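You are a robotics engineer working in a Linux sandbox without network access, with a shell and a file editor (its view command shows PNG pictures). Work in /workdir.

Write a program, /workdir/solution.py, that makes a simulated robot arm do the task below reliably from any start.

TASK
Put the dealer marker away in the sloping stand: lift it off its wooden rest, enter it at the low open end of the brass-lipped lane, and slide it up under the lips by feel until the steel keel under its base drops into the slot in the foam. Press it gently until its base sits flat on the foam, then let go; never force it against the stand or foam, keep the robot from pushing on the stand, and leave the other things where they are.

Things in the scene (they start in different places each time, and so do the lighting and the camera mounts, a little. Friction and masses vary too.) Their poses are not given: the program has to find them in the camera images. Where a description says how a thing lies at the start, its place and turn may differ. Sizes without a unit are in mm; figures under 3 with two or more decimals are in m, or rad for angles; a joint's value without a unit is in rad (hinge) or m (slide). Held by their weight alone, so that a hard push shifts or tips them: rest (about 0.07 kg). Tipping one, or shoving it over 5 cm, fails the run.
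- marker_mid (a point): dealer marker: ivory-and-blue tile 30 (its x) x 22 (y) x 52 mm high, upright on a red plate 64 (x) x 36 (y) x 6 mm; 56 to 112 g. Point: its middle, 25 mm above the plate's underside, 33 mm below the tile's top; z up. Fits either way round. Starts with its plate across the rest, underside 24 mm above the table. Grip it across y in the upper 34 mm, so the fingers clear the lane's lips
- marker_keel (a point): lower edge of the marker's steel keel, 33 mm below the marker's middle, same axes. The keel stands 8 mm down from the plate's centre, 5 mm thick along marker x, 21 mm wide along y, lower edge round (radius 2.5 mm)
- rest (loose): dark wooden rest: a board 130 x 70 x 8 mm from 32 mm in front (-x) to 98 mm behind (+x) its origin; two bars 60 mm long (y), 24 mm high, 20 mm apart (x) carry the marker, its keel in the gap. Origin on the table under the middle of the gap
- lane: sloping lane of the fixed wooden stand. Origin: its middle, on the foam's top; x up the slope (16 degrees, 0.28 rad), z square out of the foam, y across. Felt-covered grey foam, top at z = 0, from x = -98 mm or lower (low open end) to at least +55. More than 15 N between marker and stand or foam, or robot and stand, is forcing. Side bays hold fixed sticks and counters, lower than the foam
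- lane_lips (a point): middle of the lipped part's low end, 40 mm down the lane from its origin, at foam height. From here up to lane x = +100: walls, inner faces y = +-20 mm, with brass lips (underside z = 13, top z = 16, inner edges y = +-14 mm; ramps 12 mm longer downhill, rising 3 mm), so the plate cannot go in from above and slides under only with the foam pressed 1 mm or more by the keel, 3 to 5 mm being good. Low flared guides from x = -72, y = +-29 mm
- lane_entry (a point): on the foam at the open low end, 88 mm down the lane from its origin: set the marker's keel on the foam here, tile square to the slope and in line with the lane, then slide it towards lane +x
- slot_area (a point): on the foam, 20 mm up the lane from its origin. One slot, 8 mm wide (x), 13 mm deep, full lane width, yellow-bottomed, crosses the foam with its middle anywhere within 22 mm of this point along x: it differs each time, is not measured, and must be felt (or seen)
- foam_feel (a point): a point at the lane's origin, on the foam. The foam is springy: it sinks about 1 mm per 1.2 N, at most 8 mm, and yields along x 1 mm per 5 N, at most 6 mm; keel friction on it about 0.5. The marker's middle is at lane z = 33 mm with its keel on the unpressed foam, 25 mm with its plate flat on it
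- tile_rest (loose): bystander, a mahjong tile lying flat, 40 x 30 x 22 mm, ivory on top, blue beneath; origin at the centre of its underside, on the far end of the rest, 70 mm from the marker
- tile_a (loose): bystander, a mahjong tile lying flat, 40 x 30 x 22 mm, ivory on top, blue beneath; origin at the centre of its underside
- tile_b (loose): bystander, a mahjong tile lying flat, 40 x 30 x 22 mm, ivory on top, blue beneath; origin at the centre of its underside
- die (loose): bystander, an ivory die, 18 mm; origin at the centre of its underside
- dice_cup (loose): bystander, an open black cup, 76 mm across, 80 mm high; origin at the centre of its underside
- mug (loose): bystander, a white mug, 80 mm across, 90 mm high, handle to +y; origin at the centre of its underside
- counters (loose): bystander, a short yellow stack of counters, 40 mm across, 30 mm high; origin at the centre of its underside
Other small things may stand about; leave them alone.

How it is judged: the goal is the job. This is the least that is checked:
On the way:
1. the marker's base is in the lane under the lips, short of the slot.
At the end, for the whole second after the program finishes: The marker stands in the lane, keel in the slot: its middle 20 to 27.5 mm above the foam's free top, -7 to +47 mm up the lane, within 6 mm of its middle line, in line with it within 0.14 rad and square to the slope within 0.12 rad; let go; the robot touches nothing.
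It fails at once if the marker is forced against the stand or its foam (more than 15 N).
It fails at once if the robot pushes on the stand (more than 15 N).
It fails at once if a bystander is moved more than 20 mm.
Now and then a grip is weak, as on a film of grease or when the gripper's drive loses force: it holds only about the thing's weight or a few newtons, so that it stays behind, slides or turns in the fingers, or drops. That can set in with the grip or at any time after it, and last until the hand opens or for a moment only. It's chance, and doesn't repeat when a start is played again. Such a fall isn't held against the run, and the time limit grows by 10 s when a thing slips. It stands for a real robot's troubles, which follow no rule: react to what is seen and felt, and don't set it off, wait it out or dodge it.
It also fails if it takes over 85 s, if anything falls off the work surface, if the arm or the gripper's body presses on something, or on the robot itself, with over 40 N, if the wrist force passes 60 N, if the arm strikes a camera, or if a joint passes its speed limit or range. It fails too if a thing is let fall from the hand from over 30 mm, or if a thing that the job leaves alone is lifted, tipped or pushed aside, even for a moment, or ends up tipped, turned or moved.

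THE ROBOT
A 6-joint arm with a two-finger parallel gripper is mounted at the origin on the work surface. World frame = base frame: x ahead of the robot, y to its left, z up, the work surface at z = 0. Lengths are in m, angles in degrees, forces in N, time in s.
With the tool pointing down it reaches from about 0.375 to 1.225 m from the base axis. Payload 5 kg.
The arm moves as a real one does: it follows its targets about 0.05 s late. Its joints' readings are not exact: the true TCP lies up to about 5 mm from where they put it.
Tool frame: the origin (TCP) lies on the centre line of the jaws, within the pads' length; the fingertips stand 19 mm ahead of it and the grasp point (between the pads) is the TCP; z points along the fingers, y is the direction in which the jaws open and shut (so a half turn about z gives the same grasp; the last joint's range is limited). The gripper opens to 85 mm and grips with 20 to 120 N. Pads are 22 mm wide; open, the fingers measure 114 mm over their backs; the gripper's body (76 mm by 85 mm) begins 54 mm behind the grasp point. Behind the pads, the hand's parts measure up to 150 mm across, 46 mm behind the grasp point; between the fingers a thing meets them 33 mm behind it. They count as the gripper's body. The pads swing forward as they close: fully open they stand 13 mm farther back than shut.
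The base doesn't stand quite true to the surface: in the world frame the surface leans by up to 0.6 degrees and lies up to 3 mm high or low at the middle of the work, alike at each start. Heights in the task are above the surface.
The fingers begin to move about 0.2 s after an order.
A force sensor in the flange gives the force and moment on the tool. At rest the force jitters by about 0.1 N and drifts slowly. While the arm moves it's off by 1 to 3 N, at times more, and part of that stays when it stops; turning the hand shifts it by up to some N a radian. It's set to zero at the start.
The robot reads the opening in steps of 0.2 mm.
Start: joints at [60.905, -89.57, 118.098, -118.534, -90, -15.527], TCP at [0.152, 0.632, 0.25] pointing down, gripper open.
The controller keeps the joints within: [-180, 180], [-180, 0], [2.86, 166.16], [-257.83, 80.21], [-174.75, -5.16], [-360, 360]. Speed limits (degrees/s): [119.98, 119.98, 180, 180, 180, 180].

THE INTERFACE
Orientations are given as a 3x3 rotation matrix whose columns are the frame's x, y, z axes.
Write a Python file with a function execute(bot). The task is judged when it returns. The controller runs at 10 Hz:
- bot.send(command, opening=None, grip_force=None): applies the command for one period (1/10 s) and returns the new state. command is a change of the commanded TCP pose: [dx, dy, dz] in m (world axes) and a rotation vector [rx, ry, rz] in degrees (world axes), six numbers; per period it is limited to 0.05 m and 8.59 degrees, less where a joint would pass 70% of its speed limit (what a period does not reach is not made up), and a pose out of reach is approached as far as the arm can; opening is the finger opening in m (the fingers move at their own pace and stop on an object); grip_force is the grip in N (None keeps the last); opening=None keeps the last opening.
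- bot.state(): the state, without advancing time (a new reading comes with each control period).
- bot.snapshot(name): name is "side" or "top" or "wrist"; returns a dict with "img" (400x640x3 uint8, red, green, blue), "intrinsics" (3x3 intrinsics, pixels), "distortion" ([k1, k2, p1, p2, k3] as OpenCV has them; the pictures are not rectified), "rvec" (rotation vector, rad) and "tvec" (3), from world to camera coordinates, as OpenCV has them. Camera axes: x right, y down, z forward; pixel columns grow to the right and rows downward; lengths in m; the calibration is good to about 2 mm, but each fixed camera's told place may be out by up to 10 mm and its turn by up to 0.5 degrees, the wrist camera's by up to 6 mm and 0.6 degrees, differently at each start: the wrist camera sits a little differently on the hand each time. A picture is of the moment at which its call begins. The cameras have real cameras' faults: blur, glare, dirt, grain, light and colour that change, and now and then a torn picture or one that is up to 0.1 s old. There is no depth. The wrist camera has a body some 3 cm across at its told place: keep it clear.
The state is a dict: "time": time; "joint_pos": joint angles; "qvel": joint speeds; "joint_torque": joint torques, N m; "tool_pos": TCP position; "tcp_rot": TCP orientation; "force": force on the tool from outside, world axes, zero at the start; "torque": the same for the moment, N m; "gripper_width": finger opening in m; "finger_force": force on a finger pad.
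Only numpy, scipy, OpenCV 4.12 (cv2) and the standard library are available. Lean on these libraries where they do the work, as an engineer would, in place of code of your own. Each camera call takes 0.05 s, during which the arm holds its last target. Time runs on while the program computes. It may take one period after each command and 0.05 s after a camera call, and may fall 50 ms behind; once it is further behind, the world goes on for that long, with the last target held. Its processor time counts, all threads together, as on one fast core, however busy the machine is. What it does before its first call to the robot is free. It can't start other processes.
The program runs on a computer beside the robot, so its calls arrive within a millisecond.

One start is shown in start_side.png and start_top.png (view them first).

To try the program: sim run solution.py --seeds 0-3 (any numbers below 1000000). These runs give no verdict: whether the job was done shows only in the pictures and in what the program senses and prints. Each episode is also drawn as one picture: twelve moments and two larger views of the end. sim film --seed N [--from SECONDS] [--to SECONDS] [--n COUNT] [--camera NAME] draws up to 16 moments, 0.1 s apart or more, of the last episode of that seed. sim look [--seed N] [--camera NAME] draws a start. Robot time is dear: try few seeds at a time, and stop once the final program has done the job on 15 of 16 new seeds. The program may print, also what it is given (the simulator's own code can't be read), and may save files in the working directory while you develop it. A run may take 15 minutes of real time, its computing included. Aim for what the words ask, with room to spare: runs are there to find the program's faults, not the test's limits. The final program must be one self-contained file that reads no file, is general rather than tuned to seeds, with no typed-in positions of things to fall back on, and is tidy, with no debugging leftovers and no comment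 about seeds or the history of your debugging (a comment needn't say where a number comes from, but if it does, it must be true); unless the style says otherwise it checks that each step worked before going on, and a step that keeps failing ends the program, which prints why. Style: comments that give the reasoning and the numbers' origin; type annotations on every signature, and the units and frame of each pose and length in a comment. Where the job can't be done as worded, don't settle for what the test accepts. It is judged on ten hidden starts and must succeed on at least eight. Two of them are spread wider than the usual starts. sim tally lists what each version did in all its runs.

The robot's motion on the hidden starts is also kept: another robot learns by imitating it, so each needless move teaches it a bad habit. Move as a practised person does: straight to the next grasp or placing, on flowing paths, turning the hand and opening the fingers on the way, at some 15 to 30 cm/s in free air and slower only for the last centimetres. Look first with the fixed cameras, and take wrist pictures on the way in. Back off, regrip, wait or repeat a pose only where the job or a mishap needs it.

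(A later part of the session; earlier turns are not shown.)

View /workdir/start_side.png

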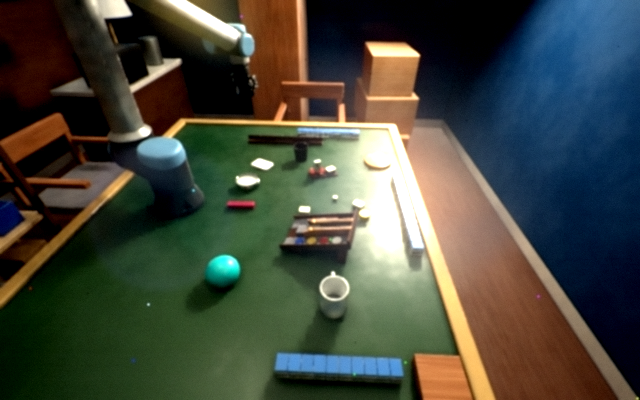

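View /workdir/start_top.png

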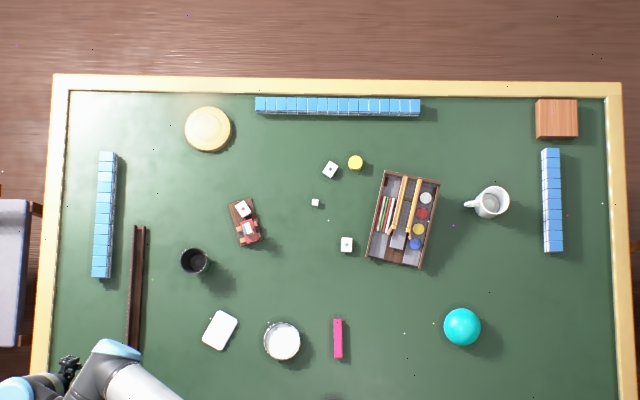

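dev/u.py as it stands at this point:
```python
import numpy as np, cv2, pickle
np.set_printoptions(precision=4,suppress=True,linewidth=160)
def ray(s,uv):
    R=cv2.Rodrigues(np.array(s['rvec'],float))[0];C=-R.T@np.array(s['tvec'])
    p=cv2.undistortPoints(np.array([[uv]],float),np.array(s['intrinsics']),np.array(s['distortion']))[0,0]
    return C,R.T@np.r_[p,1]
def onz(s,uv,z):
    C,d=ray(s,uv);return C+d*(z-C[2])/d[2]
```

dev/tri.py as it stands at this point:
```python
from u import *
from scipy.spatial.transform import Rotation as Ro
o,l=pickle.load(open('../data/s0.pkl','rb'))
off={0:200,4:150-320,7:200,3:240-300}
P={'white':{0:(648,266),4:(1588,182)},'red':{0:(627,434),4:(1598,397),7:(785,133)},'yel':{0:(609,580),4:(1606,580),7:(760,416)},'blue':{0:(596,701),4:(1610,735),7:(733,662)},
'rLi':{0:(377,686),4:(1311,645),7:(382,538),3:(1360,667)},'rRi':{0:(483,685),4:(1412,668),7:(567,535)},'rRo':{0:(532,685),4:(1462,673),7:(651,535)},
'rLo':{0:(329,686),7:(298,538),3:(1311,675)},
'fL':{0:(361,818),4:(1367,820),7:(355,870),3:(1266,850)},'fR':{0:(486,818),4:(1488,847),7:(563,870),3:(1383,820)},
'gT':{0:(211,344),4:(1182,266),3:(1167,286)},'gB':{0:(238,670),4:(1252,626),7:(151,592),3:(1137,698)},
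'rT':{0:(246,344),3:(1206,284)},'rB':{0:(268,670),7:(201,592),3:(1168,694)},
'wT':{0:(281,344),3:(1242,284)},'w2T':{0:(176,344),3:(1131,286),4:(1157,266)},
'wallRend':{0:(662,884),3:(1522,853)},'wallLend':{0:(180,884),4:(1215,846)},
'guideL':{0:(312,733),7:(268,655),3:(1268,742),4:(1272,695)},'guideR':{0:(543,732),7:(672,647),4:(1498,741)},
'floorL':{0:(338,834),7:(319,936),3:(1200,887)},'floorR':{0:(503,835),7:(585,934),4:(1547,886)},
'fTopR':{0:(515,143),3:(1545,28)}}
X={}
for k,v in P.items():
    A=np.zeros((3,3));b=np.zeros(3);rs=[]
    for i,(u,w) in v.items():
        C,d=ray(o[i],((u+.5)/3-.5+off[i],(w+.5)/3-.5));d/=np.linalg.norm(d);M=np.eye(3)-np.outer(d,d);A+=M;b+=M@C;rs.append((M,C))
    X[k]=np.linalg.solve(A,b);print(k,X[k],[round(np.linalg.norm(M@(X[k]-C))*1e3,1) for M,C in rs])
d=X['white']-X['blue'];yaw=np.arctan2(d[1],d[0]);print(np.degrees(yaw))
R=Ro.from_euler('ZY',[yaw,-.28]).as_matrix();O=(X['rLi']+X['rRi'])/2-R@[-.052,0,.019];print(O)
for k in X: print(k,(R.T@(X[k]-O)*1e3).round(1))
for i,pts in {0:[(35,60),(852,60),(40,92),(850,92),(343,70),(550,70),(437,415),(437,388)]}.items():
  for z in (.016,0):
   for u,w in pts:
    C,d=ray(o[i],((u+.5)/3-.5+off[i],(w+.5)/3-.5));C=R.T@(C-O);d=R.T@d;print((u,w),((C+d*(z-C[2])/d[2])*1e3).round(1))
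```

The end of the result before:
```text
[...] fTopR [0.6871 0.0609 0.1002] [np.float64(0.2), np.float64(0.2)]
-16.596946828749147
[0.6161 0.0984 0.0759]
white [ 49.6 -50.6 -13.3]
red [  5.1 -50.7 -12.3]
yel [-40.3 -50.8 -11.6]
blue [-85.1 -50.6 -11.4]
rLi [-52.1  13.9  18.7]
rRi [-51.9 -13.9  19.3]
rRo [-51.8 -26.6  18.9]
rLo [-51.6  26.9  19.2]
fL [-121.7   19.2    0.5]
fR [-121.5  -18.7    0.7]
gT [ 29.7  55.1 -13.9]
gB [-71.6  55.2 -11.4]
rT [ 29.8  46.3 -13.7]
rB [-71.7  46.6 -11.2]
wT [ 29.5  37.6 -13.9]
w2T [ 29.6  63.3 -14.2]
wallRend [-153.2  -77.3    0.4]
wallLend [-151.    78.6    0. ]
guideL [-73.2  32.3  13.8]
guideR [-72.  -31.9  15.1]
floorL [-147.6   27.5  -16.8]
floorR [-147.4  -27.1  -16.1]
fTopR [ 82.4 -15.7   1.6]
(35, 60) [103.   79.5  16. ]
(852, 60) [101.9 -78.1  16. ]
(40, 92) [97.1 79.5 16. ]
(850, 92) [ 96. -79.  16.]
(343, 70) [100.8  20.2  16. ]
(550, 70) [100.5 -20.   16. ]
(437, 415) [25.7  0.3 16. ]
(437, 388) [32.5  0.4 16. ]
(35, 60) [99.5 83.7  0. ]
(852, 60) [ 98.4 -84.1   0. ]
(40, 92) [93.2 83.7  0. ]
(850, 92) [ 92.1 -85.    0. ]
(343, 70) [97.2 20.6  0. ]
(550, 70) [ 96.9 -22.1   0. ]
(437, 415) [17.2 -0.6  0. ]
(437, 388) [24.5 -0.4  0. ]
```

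```bash
cd /workdir/dev; cat > vis.py <<'E'
from __future__ import annotations

from dataclasses import dataclass, replace
from itertools import product
from typing import Any, Sequence

import cv2
import numpy as np
from scipy.ndimage import gaussian_filter1d
from scipy.spatial.transform import Rotation

cv2.setNumThreads(1)
Array = np.ndarray
MM = 1e-3
SLOPE = 0.28


def pose(xyz=(0, 0, 0), yaw=0.0, pitch=0.0, roll=0.0):
    T = np.eye(4)
    T[:3, :3] = Rotation.from_euler("ZYX", [yaw, pitch, roll]).as_matrix()
    T[:3, 3] = xyz
    return T

def step_pose(twist):
    T = np.eye(4)
    T[:3, :3] = Rotation.from_rotvec(twist[3:]).as_matrix()
    T[:3, 3] = twist[:3]
    return T

def twist_of(T):
    return np.r_[T[:3, 3], Rotation.from_matrix(T[:3, :3]).as_rotvec()]

def apply(T, p):
    return p @ T[:3, :3].T + T[:3, 3]
inv = np.linalg.inv

CUES = {"red": (1, -1, 0), "yellow": (.5, .5, -1), "blue": (-1, 0, 1), "green": (-1, 1, 0),
        "brass": (1, 0, -.7), "white": (.2, .2, .3), "dark": (0.3, -1, 0.2)}

@dataclass(frozen=True)
class Solid:
    corners: Array
    rgb: tuple
    cue: str | None = None

def box(x, y, z, rgb, cue=None, bevel=0.0):
    c = np.array(list(product(x, y, z)), float)
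    if bevel:
        inward = np.sign(c.mean(0) - c) * bevel
        c = np.vstack([c + inward * (1 - axis) for axis in np.eye(3)])
    return Solid(c * MM, rgb, cue)

def disc(x, y, z, r, rgb, cue):
    a = np.linspace(0, 2 * np.pi, 24, endpoint=False)
    return Solid(np.vstack([np.c_[x + r * np.cos(a), y + r * np.sin(a), np.full(24, h)] for h in z]) * MM, rgb, cue)

def slab(outline, axis, span, rgb, cue=None):
    return Solid(np.vstack([np.insert(np.array(outline, float), axis, s, axis=1) for s in span]) * MM, rgb, cue)

def placed(T, solids, cues=True):
    return [Solid(apply(T, s.corners), s.rgb, s.cue if cues else None) for s in solids]

WOOD, PALE, GREY, BRASS = (105, 70, 55), (225, 165, 105), (135, 135, 140), (245, 205, 100)
RED, BLUE, IVORY, FELT = (205, 70, 70), (75, 130, 220), (235, 235, 230), (90, 130, 95)

def stand_model(g):
    S = [box((-150, 106), (-81, 81), (-22, -16), WOOD),
         box((-148, 96), (27, 75), (-17, -16), GREY), box((-148, 96), (-75, -27), (-17, -16), GREY),
         box((-120, 80), (-19, 19), (-14, 0), GREY)]
    for k, (rgb, cue) in enumerate([(IVORY, "white"), (RED, "red"), ((215, 195, 70), "yellow"), (BLUE, "blue")]):
        S.append(disc(g[3*k], g[3*k+1], (-16, g[3*k+2]), g[12], rgb, cue))
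    for k, (rgb, cue) in enumerate([(IVORY, None), (RED, "red"), ((80, 180, 95), "green"), (IVORY, None), (RED, None)]):
        y = g[13] + g[14] * k
        a = np.linspace(0, 2 * np.pi, 8, endpoint=False)
        S.append(slab(np.c_[y + 3.3 * np.cos(a), g[15] + 3.3 * np.sin(a)], 0, (g[16], g[17]), rgb, cue))
    for s in (-1, 1):
        S.append(box((-152, 96), (75 * s, 81 * s), (-22, 2), WOOD))
    S.append(box((96, 106), (-81, 81), (-22, 14), WOOD))
    for s in (-1, 1):
        S.append(slab([(-72, 29 * s), (-74, 34.5 * s), (-42, 26 * s), (-40, 20 * s)], 2, (-16, 13), PALE))
        S.append(box((-40, 100), (20 * s, g[18] * s), (-16, 16), PALE, None))
    for s in (-1, 1):
        S.append(box((-40, 100), (14 * s, 23 * s), (13, 16), BRASS, "brass"))
        S.append(slab([(g[19], 16), (g[19] + .6, 19), (-40, 16), (-40, 13)], 1, (14 * s, g[20] * s), BRASS, "brass"))
    return S
G0 = np.array([50, -50.6, -12.5, 5, -50.6, -12, -40, -50.6, -12, -85, -50.6, -12, 17, 37.7, 8.7, -13, -71, 29, 26.5, -52.3, 26.6])

PLATE = box((-32, 32), (-18, 18), (0, 6), RED, "red", .5)
TILE_BLUE = box((-15, 15), (4, 11), (6, 58), (90, 165, 225), "blue", 1.0)
TILE_IVORY = box((-15, 15), (-11, 4), (6, 58), IVORY, "white", 1.0)
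MARKER = [PLATE, TILE_BLUE, TILE_IVORY]

@dataclass
class View:
    img: Array
    K: Array
    dist: Array
    cam: Array

    def project(self, p):
        q = apply(inv(self.cam), p)
        xy = q[:, :2] / np.maximum(q[:, 2:], 0.01)
        xy = xy * (1 + self.dist[0] * (xy ** 2).sum(1, keepdims=True))
        return xy @ self.K[:2, :2].T + self.K[:2, 2]

    def on_level(self, uv, z):
        xy = cv2.undistortPoints(np.array([[uv]], float), self.K, self.dist)[0, 0]
        d = self.cam[:3, :3] @ np.r_[xy, 1]
        return self.cam[:3, 3] + d * (z - self.cam[2, 3]) / d[2]

def view_of(s):
    T = step_pose(np.r_[s["tvec"], s["rvec"]])
    return View(cv2.medianBlur(s["img"], 3), np.array(s["intrinsics"], float), np.array(s["distortion"], float), inv(T))

def outlines(view, T, solids):
    out = []
    for s in solids:
        uv = view.project(apply(T, s.corners)).astype(np.float32)
        ring = cv2.convexHull(uv, returnPoints=False)[:, 0]
        out.append((uv[ring], s.corners[ring]))
    return out

def edge_samples(view, T, solids, spacing=4.0):
    labels = np.full(view.img.shape[:2], len(solids), np.uint8)
    found = []
    for i, (uv, xyz) in enumerate(outlines(view, T, solids)):
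        cv2.fillConvexPoly(labels, np.round(uv * 8).astype(np.int32), i, shift=3)
        if solids[i].cue:
            uv, xyz = np.vstack([uv, uv[:1]]), np.vstack([xyz, xyz[:1]])
            side = np.diff(uv, axis=0)
            length = np.hypot(*side.T) + 1e-6
            run = np.r_[0, np.cumsum(length)]
            at = np.arange(spacing / 2, run[-1], spacing)
            k = np.searchsorted(run, at) - 1
            p = xyz[k] + (xyz[k + 1] - xyz[k]) * ((at - run[k]) / length[k])[:, None]
            found.append((p, side[k, ::-1] * (1, -1) / length[k, None], np.full(len(k), i)))
    p, normal, owner = map(np.concatenate, zip(*found))
    uv = view.project(apply(T, p))
    keep = ((uv > 6) & (uv < np.array(labels.shape[::-1]) - 7)).all(1)
    p, normal, owner, uv = p[keep], normal[keep], owner[keep], uv[keep]
    inner, outer = (labels[tuple(np.round(uv + k * normal).astype(int).T[::-1])] for k in (-1.5, 2.0))
    colours = np.array([s.rgb for s in solids] + [FELT], float)
    cues = np.array([CUES.get(s.cue, (0, 0, 0)) for s in solids], float)[owner]
    contrast = ((colours[owner] - colours[outer]) * cues).sum(1)
    keep = (inner == owner) & (contrast > 35)
    return p[keep], normal[keep], cues[keep], owner[keep]

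def find_edges(view, uv, normal, cues, reach):
    offsets = np.arange(-reach - 3, reach + 4)
    along = normal[:, ::-1] * (1, -1)
    grid = uv[:, None, None] + offsets[:, None, None] * normal[:, None, None] + np.array([-1.3, 0, 1.3])[:, None] * along[:, None, None]
    grid = grid.reshape(len(uv), -1, 2).astype(np.float32)
    rgb = cv2.remap(view.img, grid, None, cv2.INTER_LINEAR, borderMode=cv2.BORDER_REPLICATE)
    profile = np.einsum("nokc,nc->no", rgb.reshape(len(uv), -1, 3, 3).astype(float), cues) / 3
    fall = -gaussian_filter1d(profile, 0.9, axis=1, order=1, mode="nearest")
    k = 3 + np.argmax((fall * np.exp(-0.5 * (offsets / (1.2 * reach)) ** 2))[:, 3:-3], axis=1)
    a, b, c = (fall[np.arange(len(k)), k + j] for j in (-1, 0, 1))
    sub = np.clip(0.5 * (c - a) / np.maximum(2 * b - a - c, 1e-3), -1, 1)
    return offsets[k] + sub, np.clip((b - 2) / 8, 0, 1)

def fit(view, guess, solids, sigma, reaches=(9, 5, 3), prior=None, spacing=4.0):
    T = guess
    prior = guess if prior is None else prior
    stiffness = 1 / np.asarray(sigma, float)
    for reach in reaches:
        p, normal, cues, owner = edge_samples(view, T, solids, spacing)
        if len(p) < 20:
            return guess, 0.0
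        uv = view.project(apply(T, p))
        offset, strength = find_edges(view, uv, normal, cues, reach)
        target = (uv * normal).sum(1) + offset
        for tolerance in np.geomspace(reach, reach / 5, 5):
            in_cam = inv(view.cam) @ T
            q = apply(in_cam, p)
            g = view.K[0, 0] / q[:, 2:] * np.c_[normal, -(normal * q[:, :2]).sum(1) / q[:, 2]] @ in_cam[:3, :3]
            miss = target - (view.project(apply(T, p)) * normal).sum(1)
            w = 0.5 * np.sqrt(strength) / (1 + (miss / (1.5 * tolerance)) ** 2)
            A = np.vstack([np.c_[g, np.cross(p, g)] * w[:, None], np.diag(stiffness)])
            b = np.r_[miss * w, twist_of(inv(T) @ prior) * stiffness]
            T = T @ step_pose(np.linalg.lstsq(A, b, rcond=None)[0])
    return T, float(np.mean((abs(miss) < 1.2) & (strength > 0.15)))

def overlay(view, T, solids, f=3, crop=True):
    im = cv2.resize(view.img[..., ::-1], None, fx=f, fy=f, interpolation=cv2.INTER_CUBIC)
    p, n, c, o = edge_samples(view, T, solids)
    uv = (view.project(apply(T, p)) + .5) * f - .5
    for u in uv: cv2.circle(im, tuple(np.round(u).astype(int)), 1, (255, 0, 255), -1)
    return im
E
cat > ba.py <<'E'
from u import *
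from vis import *
from scipy.optimize import least_squares
o,l=pickle.load(open('../data/s0.pkl','rb'))
V=[view_of(s) for s in o[:9]]
T=pose((.6161,.0984,.0759),np.radians(-16.6),-.28)
g=G0.copy()
Ts=[T]*9
for it in range(3):
    S=stand_model(g)
    obs=[]
    for i,v in enumerate(V):
        Ts[i],q=fit(v,Ts[i],S,[.02]*3+[.03]*3)
        if it!=1: print(i,q.__round__(2),twist_of(inv(T)@Ts[i])*[1e3,1e3,1e3,57.3,57.3,57.3])
        p,n,c,ow=edge_samples(v,Ts[i],S);uv=v.project(apply(Ts[i],p));off,st=find_edges(v,uv,n,c,3)
        # barycentric weights so samples follow their solid's corners
        W=[]
        for pp,oo in zip(p,ow):
            C=S[oo].corners;a=C[:,None];d=C[None]-a;t=np.clip(((pp-a)*d).sum(2)/((d*d).sum(2)+1e-15),0,1);e=np.linalg.norm(a+t[...,None]*d-pp,axis=2);j,k=np.unravel_index(e.argmin(),e.shape);W.append((j,k,t[j,k]))
        base=np.cumsum([0]+[len(s.corners) for s in S])[ow];W=np.array(W)
        obs.append((base+W[:,0].astype(int),base+W[:,1].astype(int),W[:,2:],n,(uv*n).sum(1)+off,st))
    def res(x):
        C=np.vstack([s.corners for s in stand_model(x[12:])]);TT=T@step_pose(x[:6]*1e-3);r=[]
        for v,(j,k,t,n,tg,st) in zip(V,obs):
            vv=replace(v,cam=v.cam@step_pose(x[6:12]*1e-3))
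            r.append(((vv.project(apply(TT,C[j]*(1-t)+C[k]*t))*n).sum(1)-tg)*st)
        return np.r_[np.concatenate(r),(x[12:]-G0)*.1,(x[12+19]-G0[19])*10]
    r=least_squares(res,np.r_[np.zeros(12),g],loss='soft_l1',f_scale=.4);g=r.x[12:];print(r.x[:12],'\n',g.round(1),np.median(abs(r.fun)))
cv2.imwrite('m.png',np.hstack([overlay(V[0],Ts[0],S)[:960,600:1500],overlay(V[7],Ts[7],S)[:960,600:1500]]))
E
python3 ba.py
```

View /workdir/dev/m.png

```text
0 0.73 [-2.1798  0.2337 -2.163  -0.445   0.7912 -0.0701]
1 0.54 [-0.5455  0.5408 -2.5867 -0.0132  0.5831 -0.0045]
2 0.57 [-0.4511  0.3821 -3.5851 -0.4652 -0.1036  0.1805]
3 0.82 [-0.2878  0.3148 -0.0873 -0.1686  0.645  -0.2843]
4 0.66 [-2.3686  2.0626 -2.3451 -0.3153  0.8054  0.5144]
5 0.7 [-1.1528 -0.1577  0.8174 -0.2518  0.4339 -0.1568]
6 0.59 [-0.7501 -0.0158 -3.796  -0.901   0.1873  0.1187]
7 0.65 [-0.0523  0.0237 -1.4628  0.227   0.6976 -0.0816]
8 0.58 [-0.8759  0.3357 -3.5131 -0.416   0.5606 -0.0007]
[  4.9323   0.1839  -0.7082 -22.6436  -1.7344  -2.8761  -1.8636  -3.943   -1.5497   4.5335   6.301    6.0767] 
 [ 50.2 -50.3 -11.8   5.3 -50.4 -11.8 -40.1 -50.5 -11.2 -85.9 -50.1 -11.8  16.   38.9   7.9 -12.5 -70.5  30.1  26.5 -52.3  27. ] 0.5069936294907222
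[  5.2725   0.1475  -0.5862 -35.7981  -0.2806  -3.1748  -2.0189  -4.2847  -1.6494   4.2883   6.4333   6.3737] 
 [ 50.1 -50.  -12.8   5.2 -50.  -12.8 -40.1 -50.1 -12.1 -85.9 -49.8 -12.9  16.1  39.2   8.  -11.9 -70.5  30.3  26.5 -52.3  27.2] 0.509202977333814
0 0.85 [-1.1395  0.1362 -0.0665 -1.5653  0.4691 -0.108 ]
1 0.74 [-0.1635  0.389  -0.2765 -1.3266  0.2575  0.0156]
2 0.77 [-0.2247  0.3496 -1.3206 -1.4385  0.0221  0.2051]
3 0.76 [ 0.1376  1.2045  1.5021 -1.1171  0.222  -0.0234]
4 0.91 [-0.7562 -0.0773  0.6443 -1.3052  0.2039 -0.053 ]
5 0.75 [-0.4794 -0.281   1.7622 -1.3117  0.1919 -0.1778]
6 0.7 [-0.2452 -0.0822 -1.7599 -1.9875  0.2248  0.1378]
7 0.74 [-0.0073 -0.2736 -0.6972 -1.485   0.2771  0.0559]
8 0.78 [-0.2168  0.2985 -0.6474 -1.438   0.3876  0.0004]
[  6.2345   0.1659  -0.6469 -45.0042   0.1079  -2.7997  -2.175   -5.2521  -1.9348   4.199    6.5844   6.0695] 
 [ 50.2 -49.8 -13.6   5.3 -49.8 -13.7 -40.1 -49.9 -12.9 -85.9 -49.5 -13.7  16.2  39.4   7.9 -11.6 -70.5  30.4  26.5 -52.3  27.5] 0.5263278541923455
```

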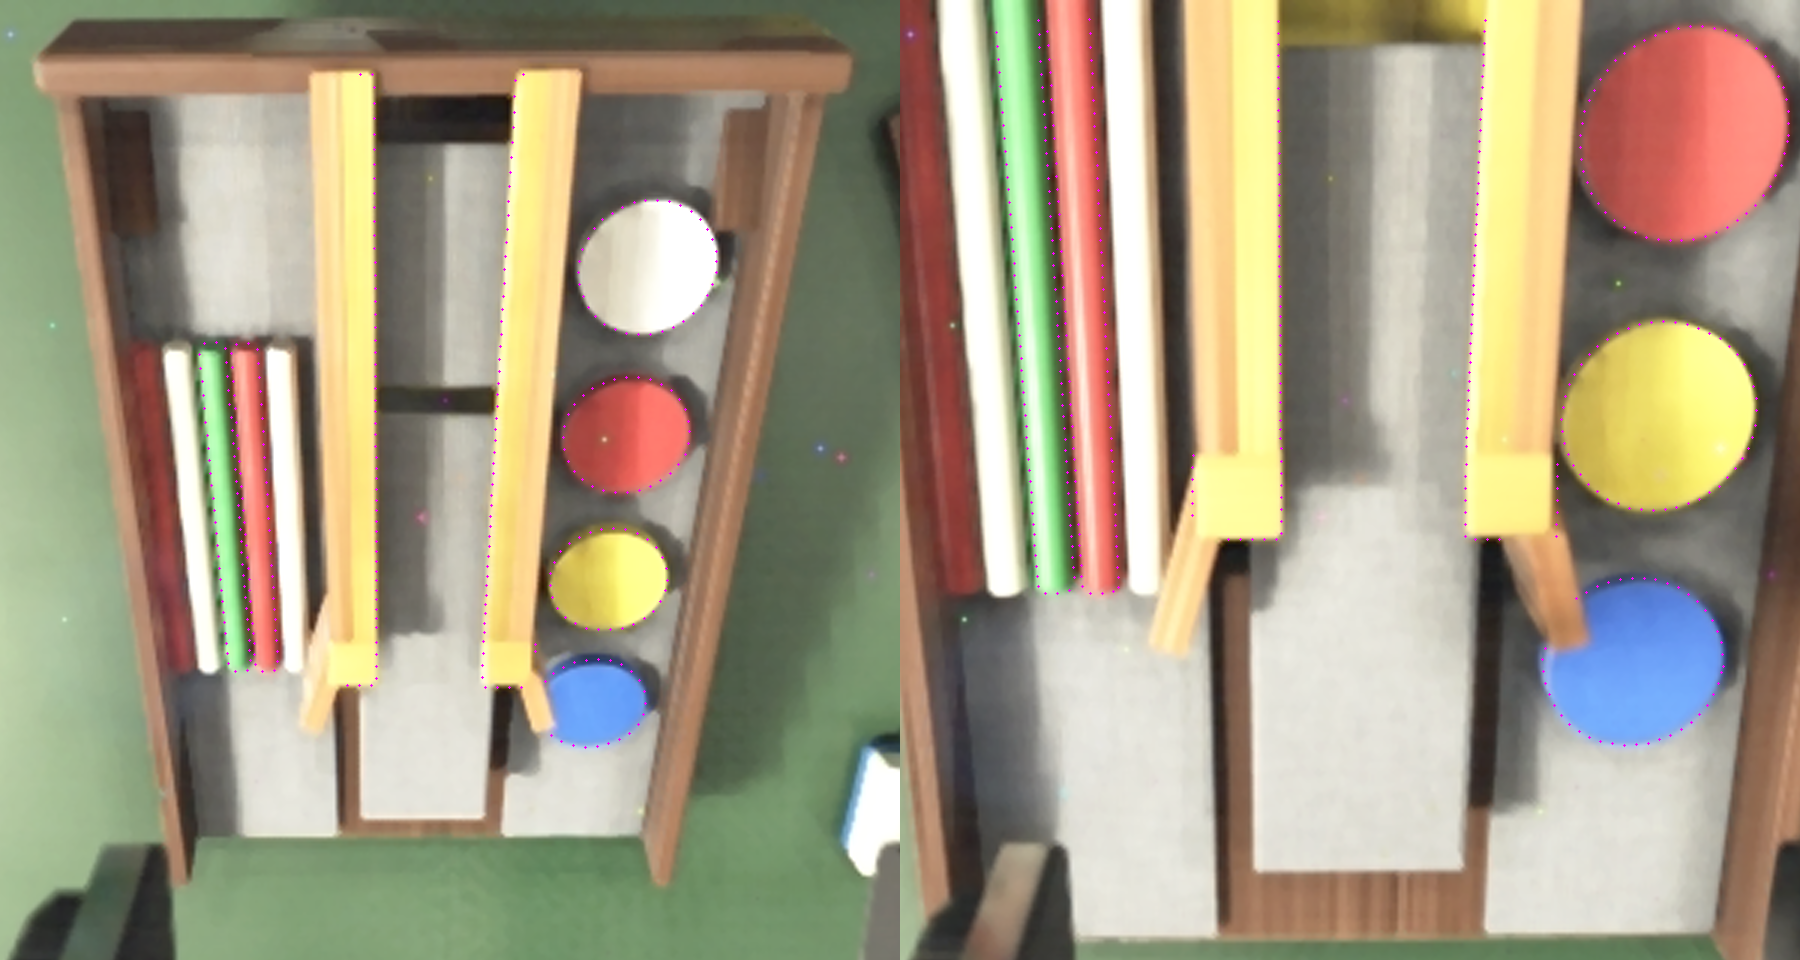

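```bash
cd /workdir/dev; python3 - <<'E'
s=open('ba.py').read()
a=s.index("    def res(x):");b=s.index("cv2.imwrite")
s=s[:a]+'''    def res(x):
        gg=x[12:33];C=np.vstack([s.corners for s in stand_model(gg)]);TT=T@step_pose(x[:6]*1e-3);r=[]
        for i,(v,(j,k,t,n,tg,st)) in enumerate(zip(V,obs)):
            K=v.K.copy();K[:2,:2]*=1+x[33]*1e-3;K[:2,2]+=x[35:37]
            vv=replace(v,cam=v.cam@step_pose((x[6:12]+x[37+6*i:43+6*i])*1e-3),K=K,dist=[x[34]*1e-3])
            r.append(((vv.project(apply(TT,C[j]*(1-t)+C[k]*t))*n).sum(1)-tg)*st)
        return np.r_[np.concatenate(r),(gg-G0)*.1,(gg[19]-G0[19])*10,x[37:]*.7,x[3]*1.,x[33:37]*.01]
    r=least_squares(res,np.r_[np.zeros(12),g,np.zeros(4+54)],loss='soft_l1',f_scale=.6);g=r.x[12:33];print(r.x[:12],r.x[33:37],'\\n',g.round(1),np.median(abs(r.fun)))
print(r.x[37:].reshape(-1,6))
'''+s[b:]
open('ba.py','w').write(s)
E
python3 ba.py | tail -22
cat > fing.py <<'E'
from u import *
from vis import *
o,l=pickle.load(open('../data/s0.pkl','rb'))
ss=[]
for k in (0,1):
    d=pickle.load(open(f'../data/g{k}.pkl','rb'));d['wrist']['state']=d['state'];ss.append(d['wrist'])
ims=[]
for s,sw in zip(ss+[o[0],o[13],o[14]],[13,13,13,.7,3]):
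    v=view_of(s);T=np.eye(4);T[:3,:3]=s['state']['tcp_rot'];T[:3,3]=s['state']['tool_pos'];w=s['state']['gripper_width']*500
    S=[box((-11,11),(w*k,(w+7)*k),(19-sw-37,19-sw),(40,40,40),'dark') for k in(-1,1)]
    T2,q=fit(v,T,S,[.005]*3+[1e-4]*3,(20,10,5,3),spacing=2)
    print(w,q,twist_of(inv(T)@T2)*1e3)
    ims.append(overlay(v,T2,S)[740:1200,500:1800])
cv2.imwrite('m.png',np.vstack([ims[0],ims[1],ims[3]]))
M=pose((.569,-.091,.024),np.radians(8));ims=[]
for i in range(9,15):
    v=view_of(o[i]);M,q=fit(v,M,MARKER,[.02]*3+[.01,.01,.2],(25,15,9,5,3));print(q,twist_of(M)*[1e3,1e3,1e3,57.3,57.3,57.3])
    if i in(11,12): ims.append(overlay(v,M,MARKER,5)[500:1450,1450:2200])
cv2.imwrite('z.png',np.hstack(ims))
E
python3 fing.py
```

View /workdir/dev/m.png

View /workdir/dev/z.png

```text
[  6.5974  12.9353   3.9522  -0.6434   3.9794   2.3565 -13.0702  -7.6174 -10.711    0.3465  76.5444  -1.9577] [ 7.5303 57.3405 30.4313 -4.7351] 
 [ 52.1 -51.8 -13.1   6.  -52.  -12.6 -40.3 -52.2 -11.3 -87.4 -51.9 -12.2  16.6  38.6   7.5 -14.4 -71.2  28.9  26.5 -52.3  27.5] 0.3964136147121735
0 0.81 [-4.0532  0.7871 -0.7423  1.191  -0.9623 -0.1139]
1 0.75 [-1.047   0.8445 -2.7385  1.2321 -0.3007 -0.0665]
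2 0.77 [-0.3309  0.7307 -4.1668  0.981  -0.15    0.0439]
3 0.68 [-0.1767  1.0194  0.0933  0.8472  0.8155 -0.4698]
4 0.88 [-4.2531  3.9328 -4.676   0.3156  0.1692 -0.0659]
5 0.7 [-4.1438  0.3101  1.3901  0.9947 -0.8994 -0.1951]
6 0.73 [-0.6483  0.4835 -2.4055  0.9976 -0.3277 -0.0425]
7 0.74 [-0.5176  0.1381 -2.0747  0.951  -0.0905 -0.099 ]
8 0.75 [-1.3743  0.8124 -2.6669  1.2462 -0.5141 -0.0683]
[  5.92    11.9586   3.3285  -1.1436   3.3737   4.5377 -11.0436  -6.7783 -11.0303  -4.7829  61.3389  -5.6445] [ 9.6511 35.8989 25.8788 -2.0043] 
 [ 52.4 -51.8 -14.    6.  -52.  -13.8 -40.4 -52.2 -12.5 -87.5 -51.8 -13.2  16.7  39.1   7.4 -14.  -71.2  29.6  26.5 -52.3  27.7] 0.37311914466178564
[[-1.1191 -1.2983 -1.247  -0.1358  3.9217 -1.1979]
 [-0.0798  0.0466 -0.4179 -0.1715  1.3084  1.7221]
 [ 0.1128 -1.0728  0.1962  0.115  -0.3624  2.6329]
 [ 3.5521  1.4994 -0.1534  0.7609 -1.1952 -0.2985]
 [ 0.2801  0.4729 -0.6599  9.5198 -0.4789 -1.7999]
 [-1.3866 -2.2452  0.7218 -4.6018  1.5884 -5.6561]
 [ 0.2267  0.6774  0.8645 -0.5398 -1.9266  1.5704]
 [ 0.2365  0.9761  1.922  -0.0074 -4.17   -0.1949]
 [-0.1727 -0.1999 -0.4223  0.0725  1.6687  0.5376]]
42.714 0.4169611307420495 [-3.4117  2.6071 -1.2523  0.0019 -0.0002 -0.0013]
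42.714 0.3684210526315789 [-3.1021 -3.4049 -0.8874  0.0003 -0.     -0.0001]
42.714 0.4444444444444444 [-3.4498  2.9059 -6.4629 -0.0001 -0.0001 -0.0001]
10.962000000000002 0.5 [-5.7653  2.8675 -0.2308  0.001  -0.0003 -0.0011]
22.491 0.4756944444444444 [-4.0416  2.456  -1.4526  0.0013 -0.0001 -0.0009]
0.794392523364486 [569.7161 -93.9806  28.2982   0.1847   0.1128   9.0807]
0.7218045112781954 [570.1632 -94.359   28.0926   0.3059   0.1959   8.622 ]
0.8333333333333334 [569.1878 -94.4366  25.9949   0.4383   0.3564   9.1973]
0.7161290322580646 [569.9478 -94.5229  27.5273   0.3449   0.4436   8.4622]
0.7007299270072993 [570.1286 -94.2067  28.5151   0.3511   0.5368   8.6852]
0.7226277372262774 [570.0758 -94.1835  28.5915   0.3614   0.6325   8.8484]
```

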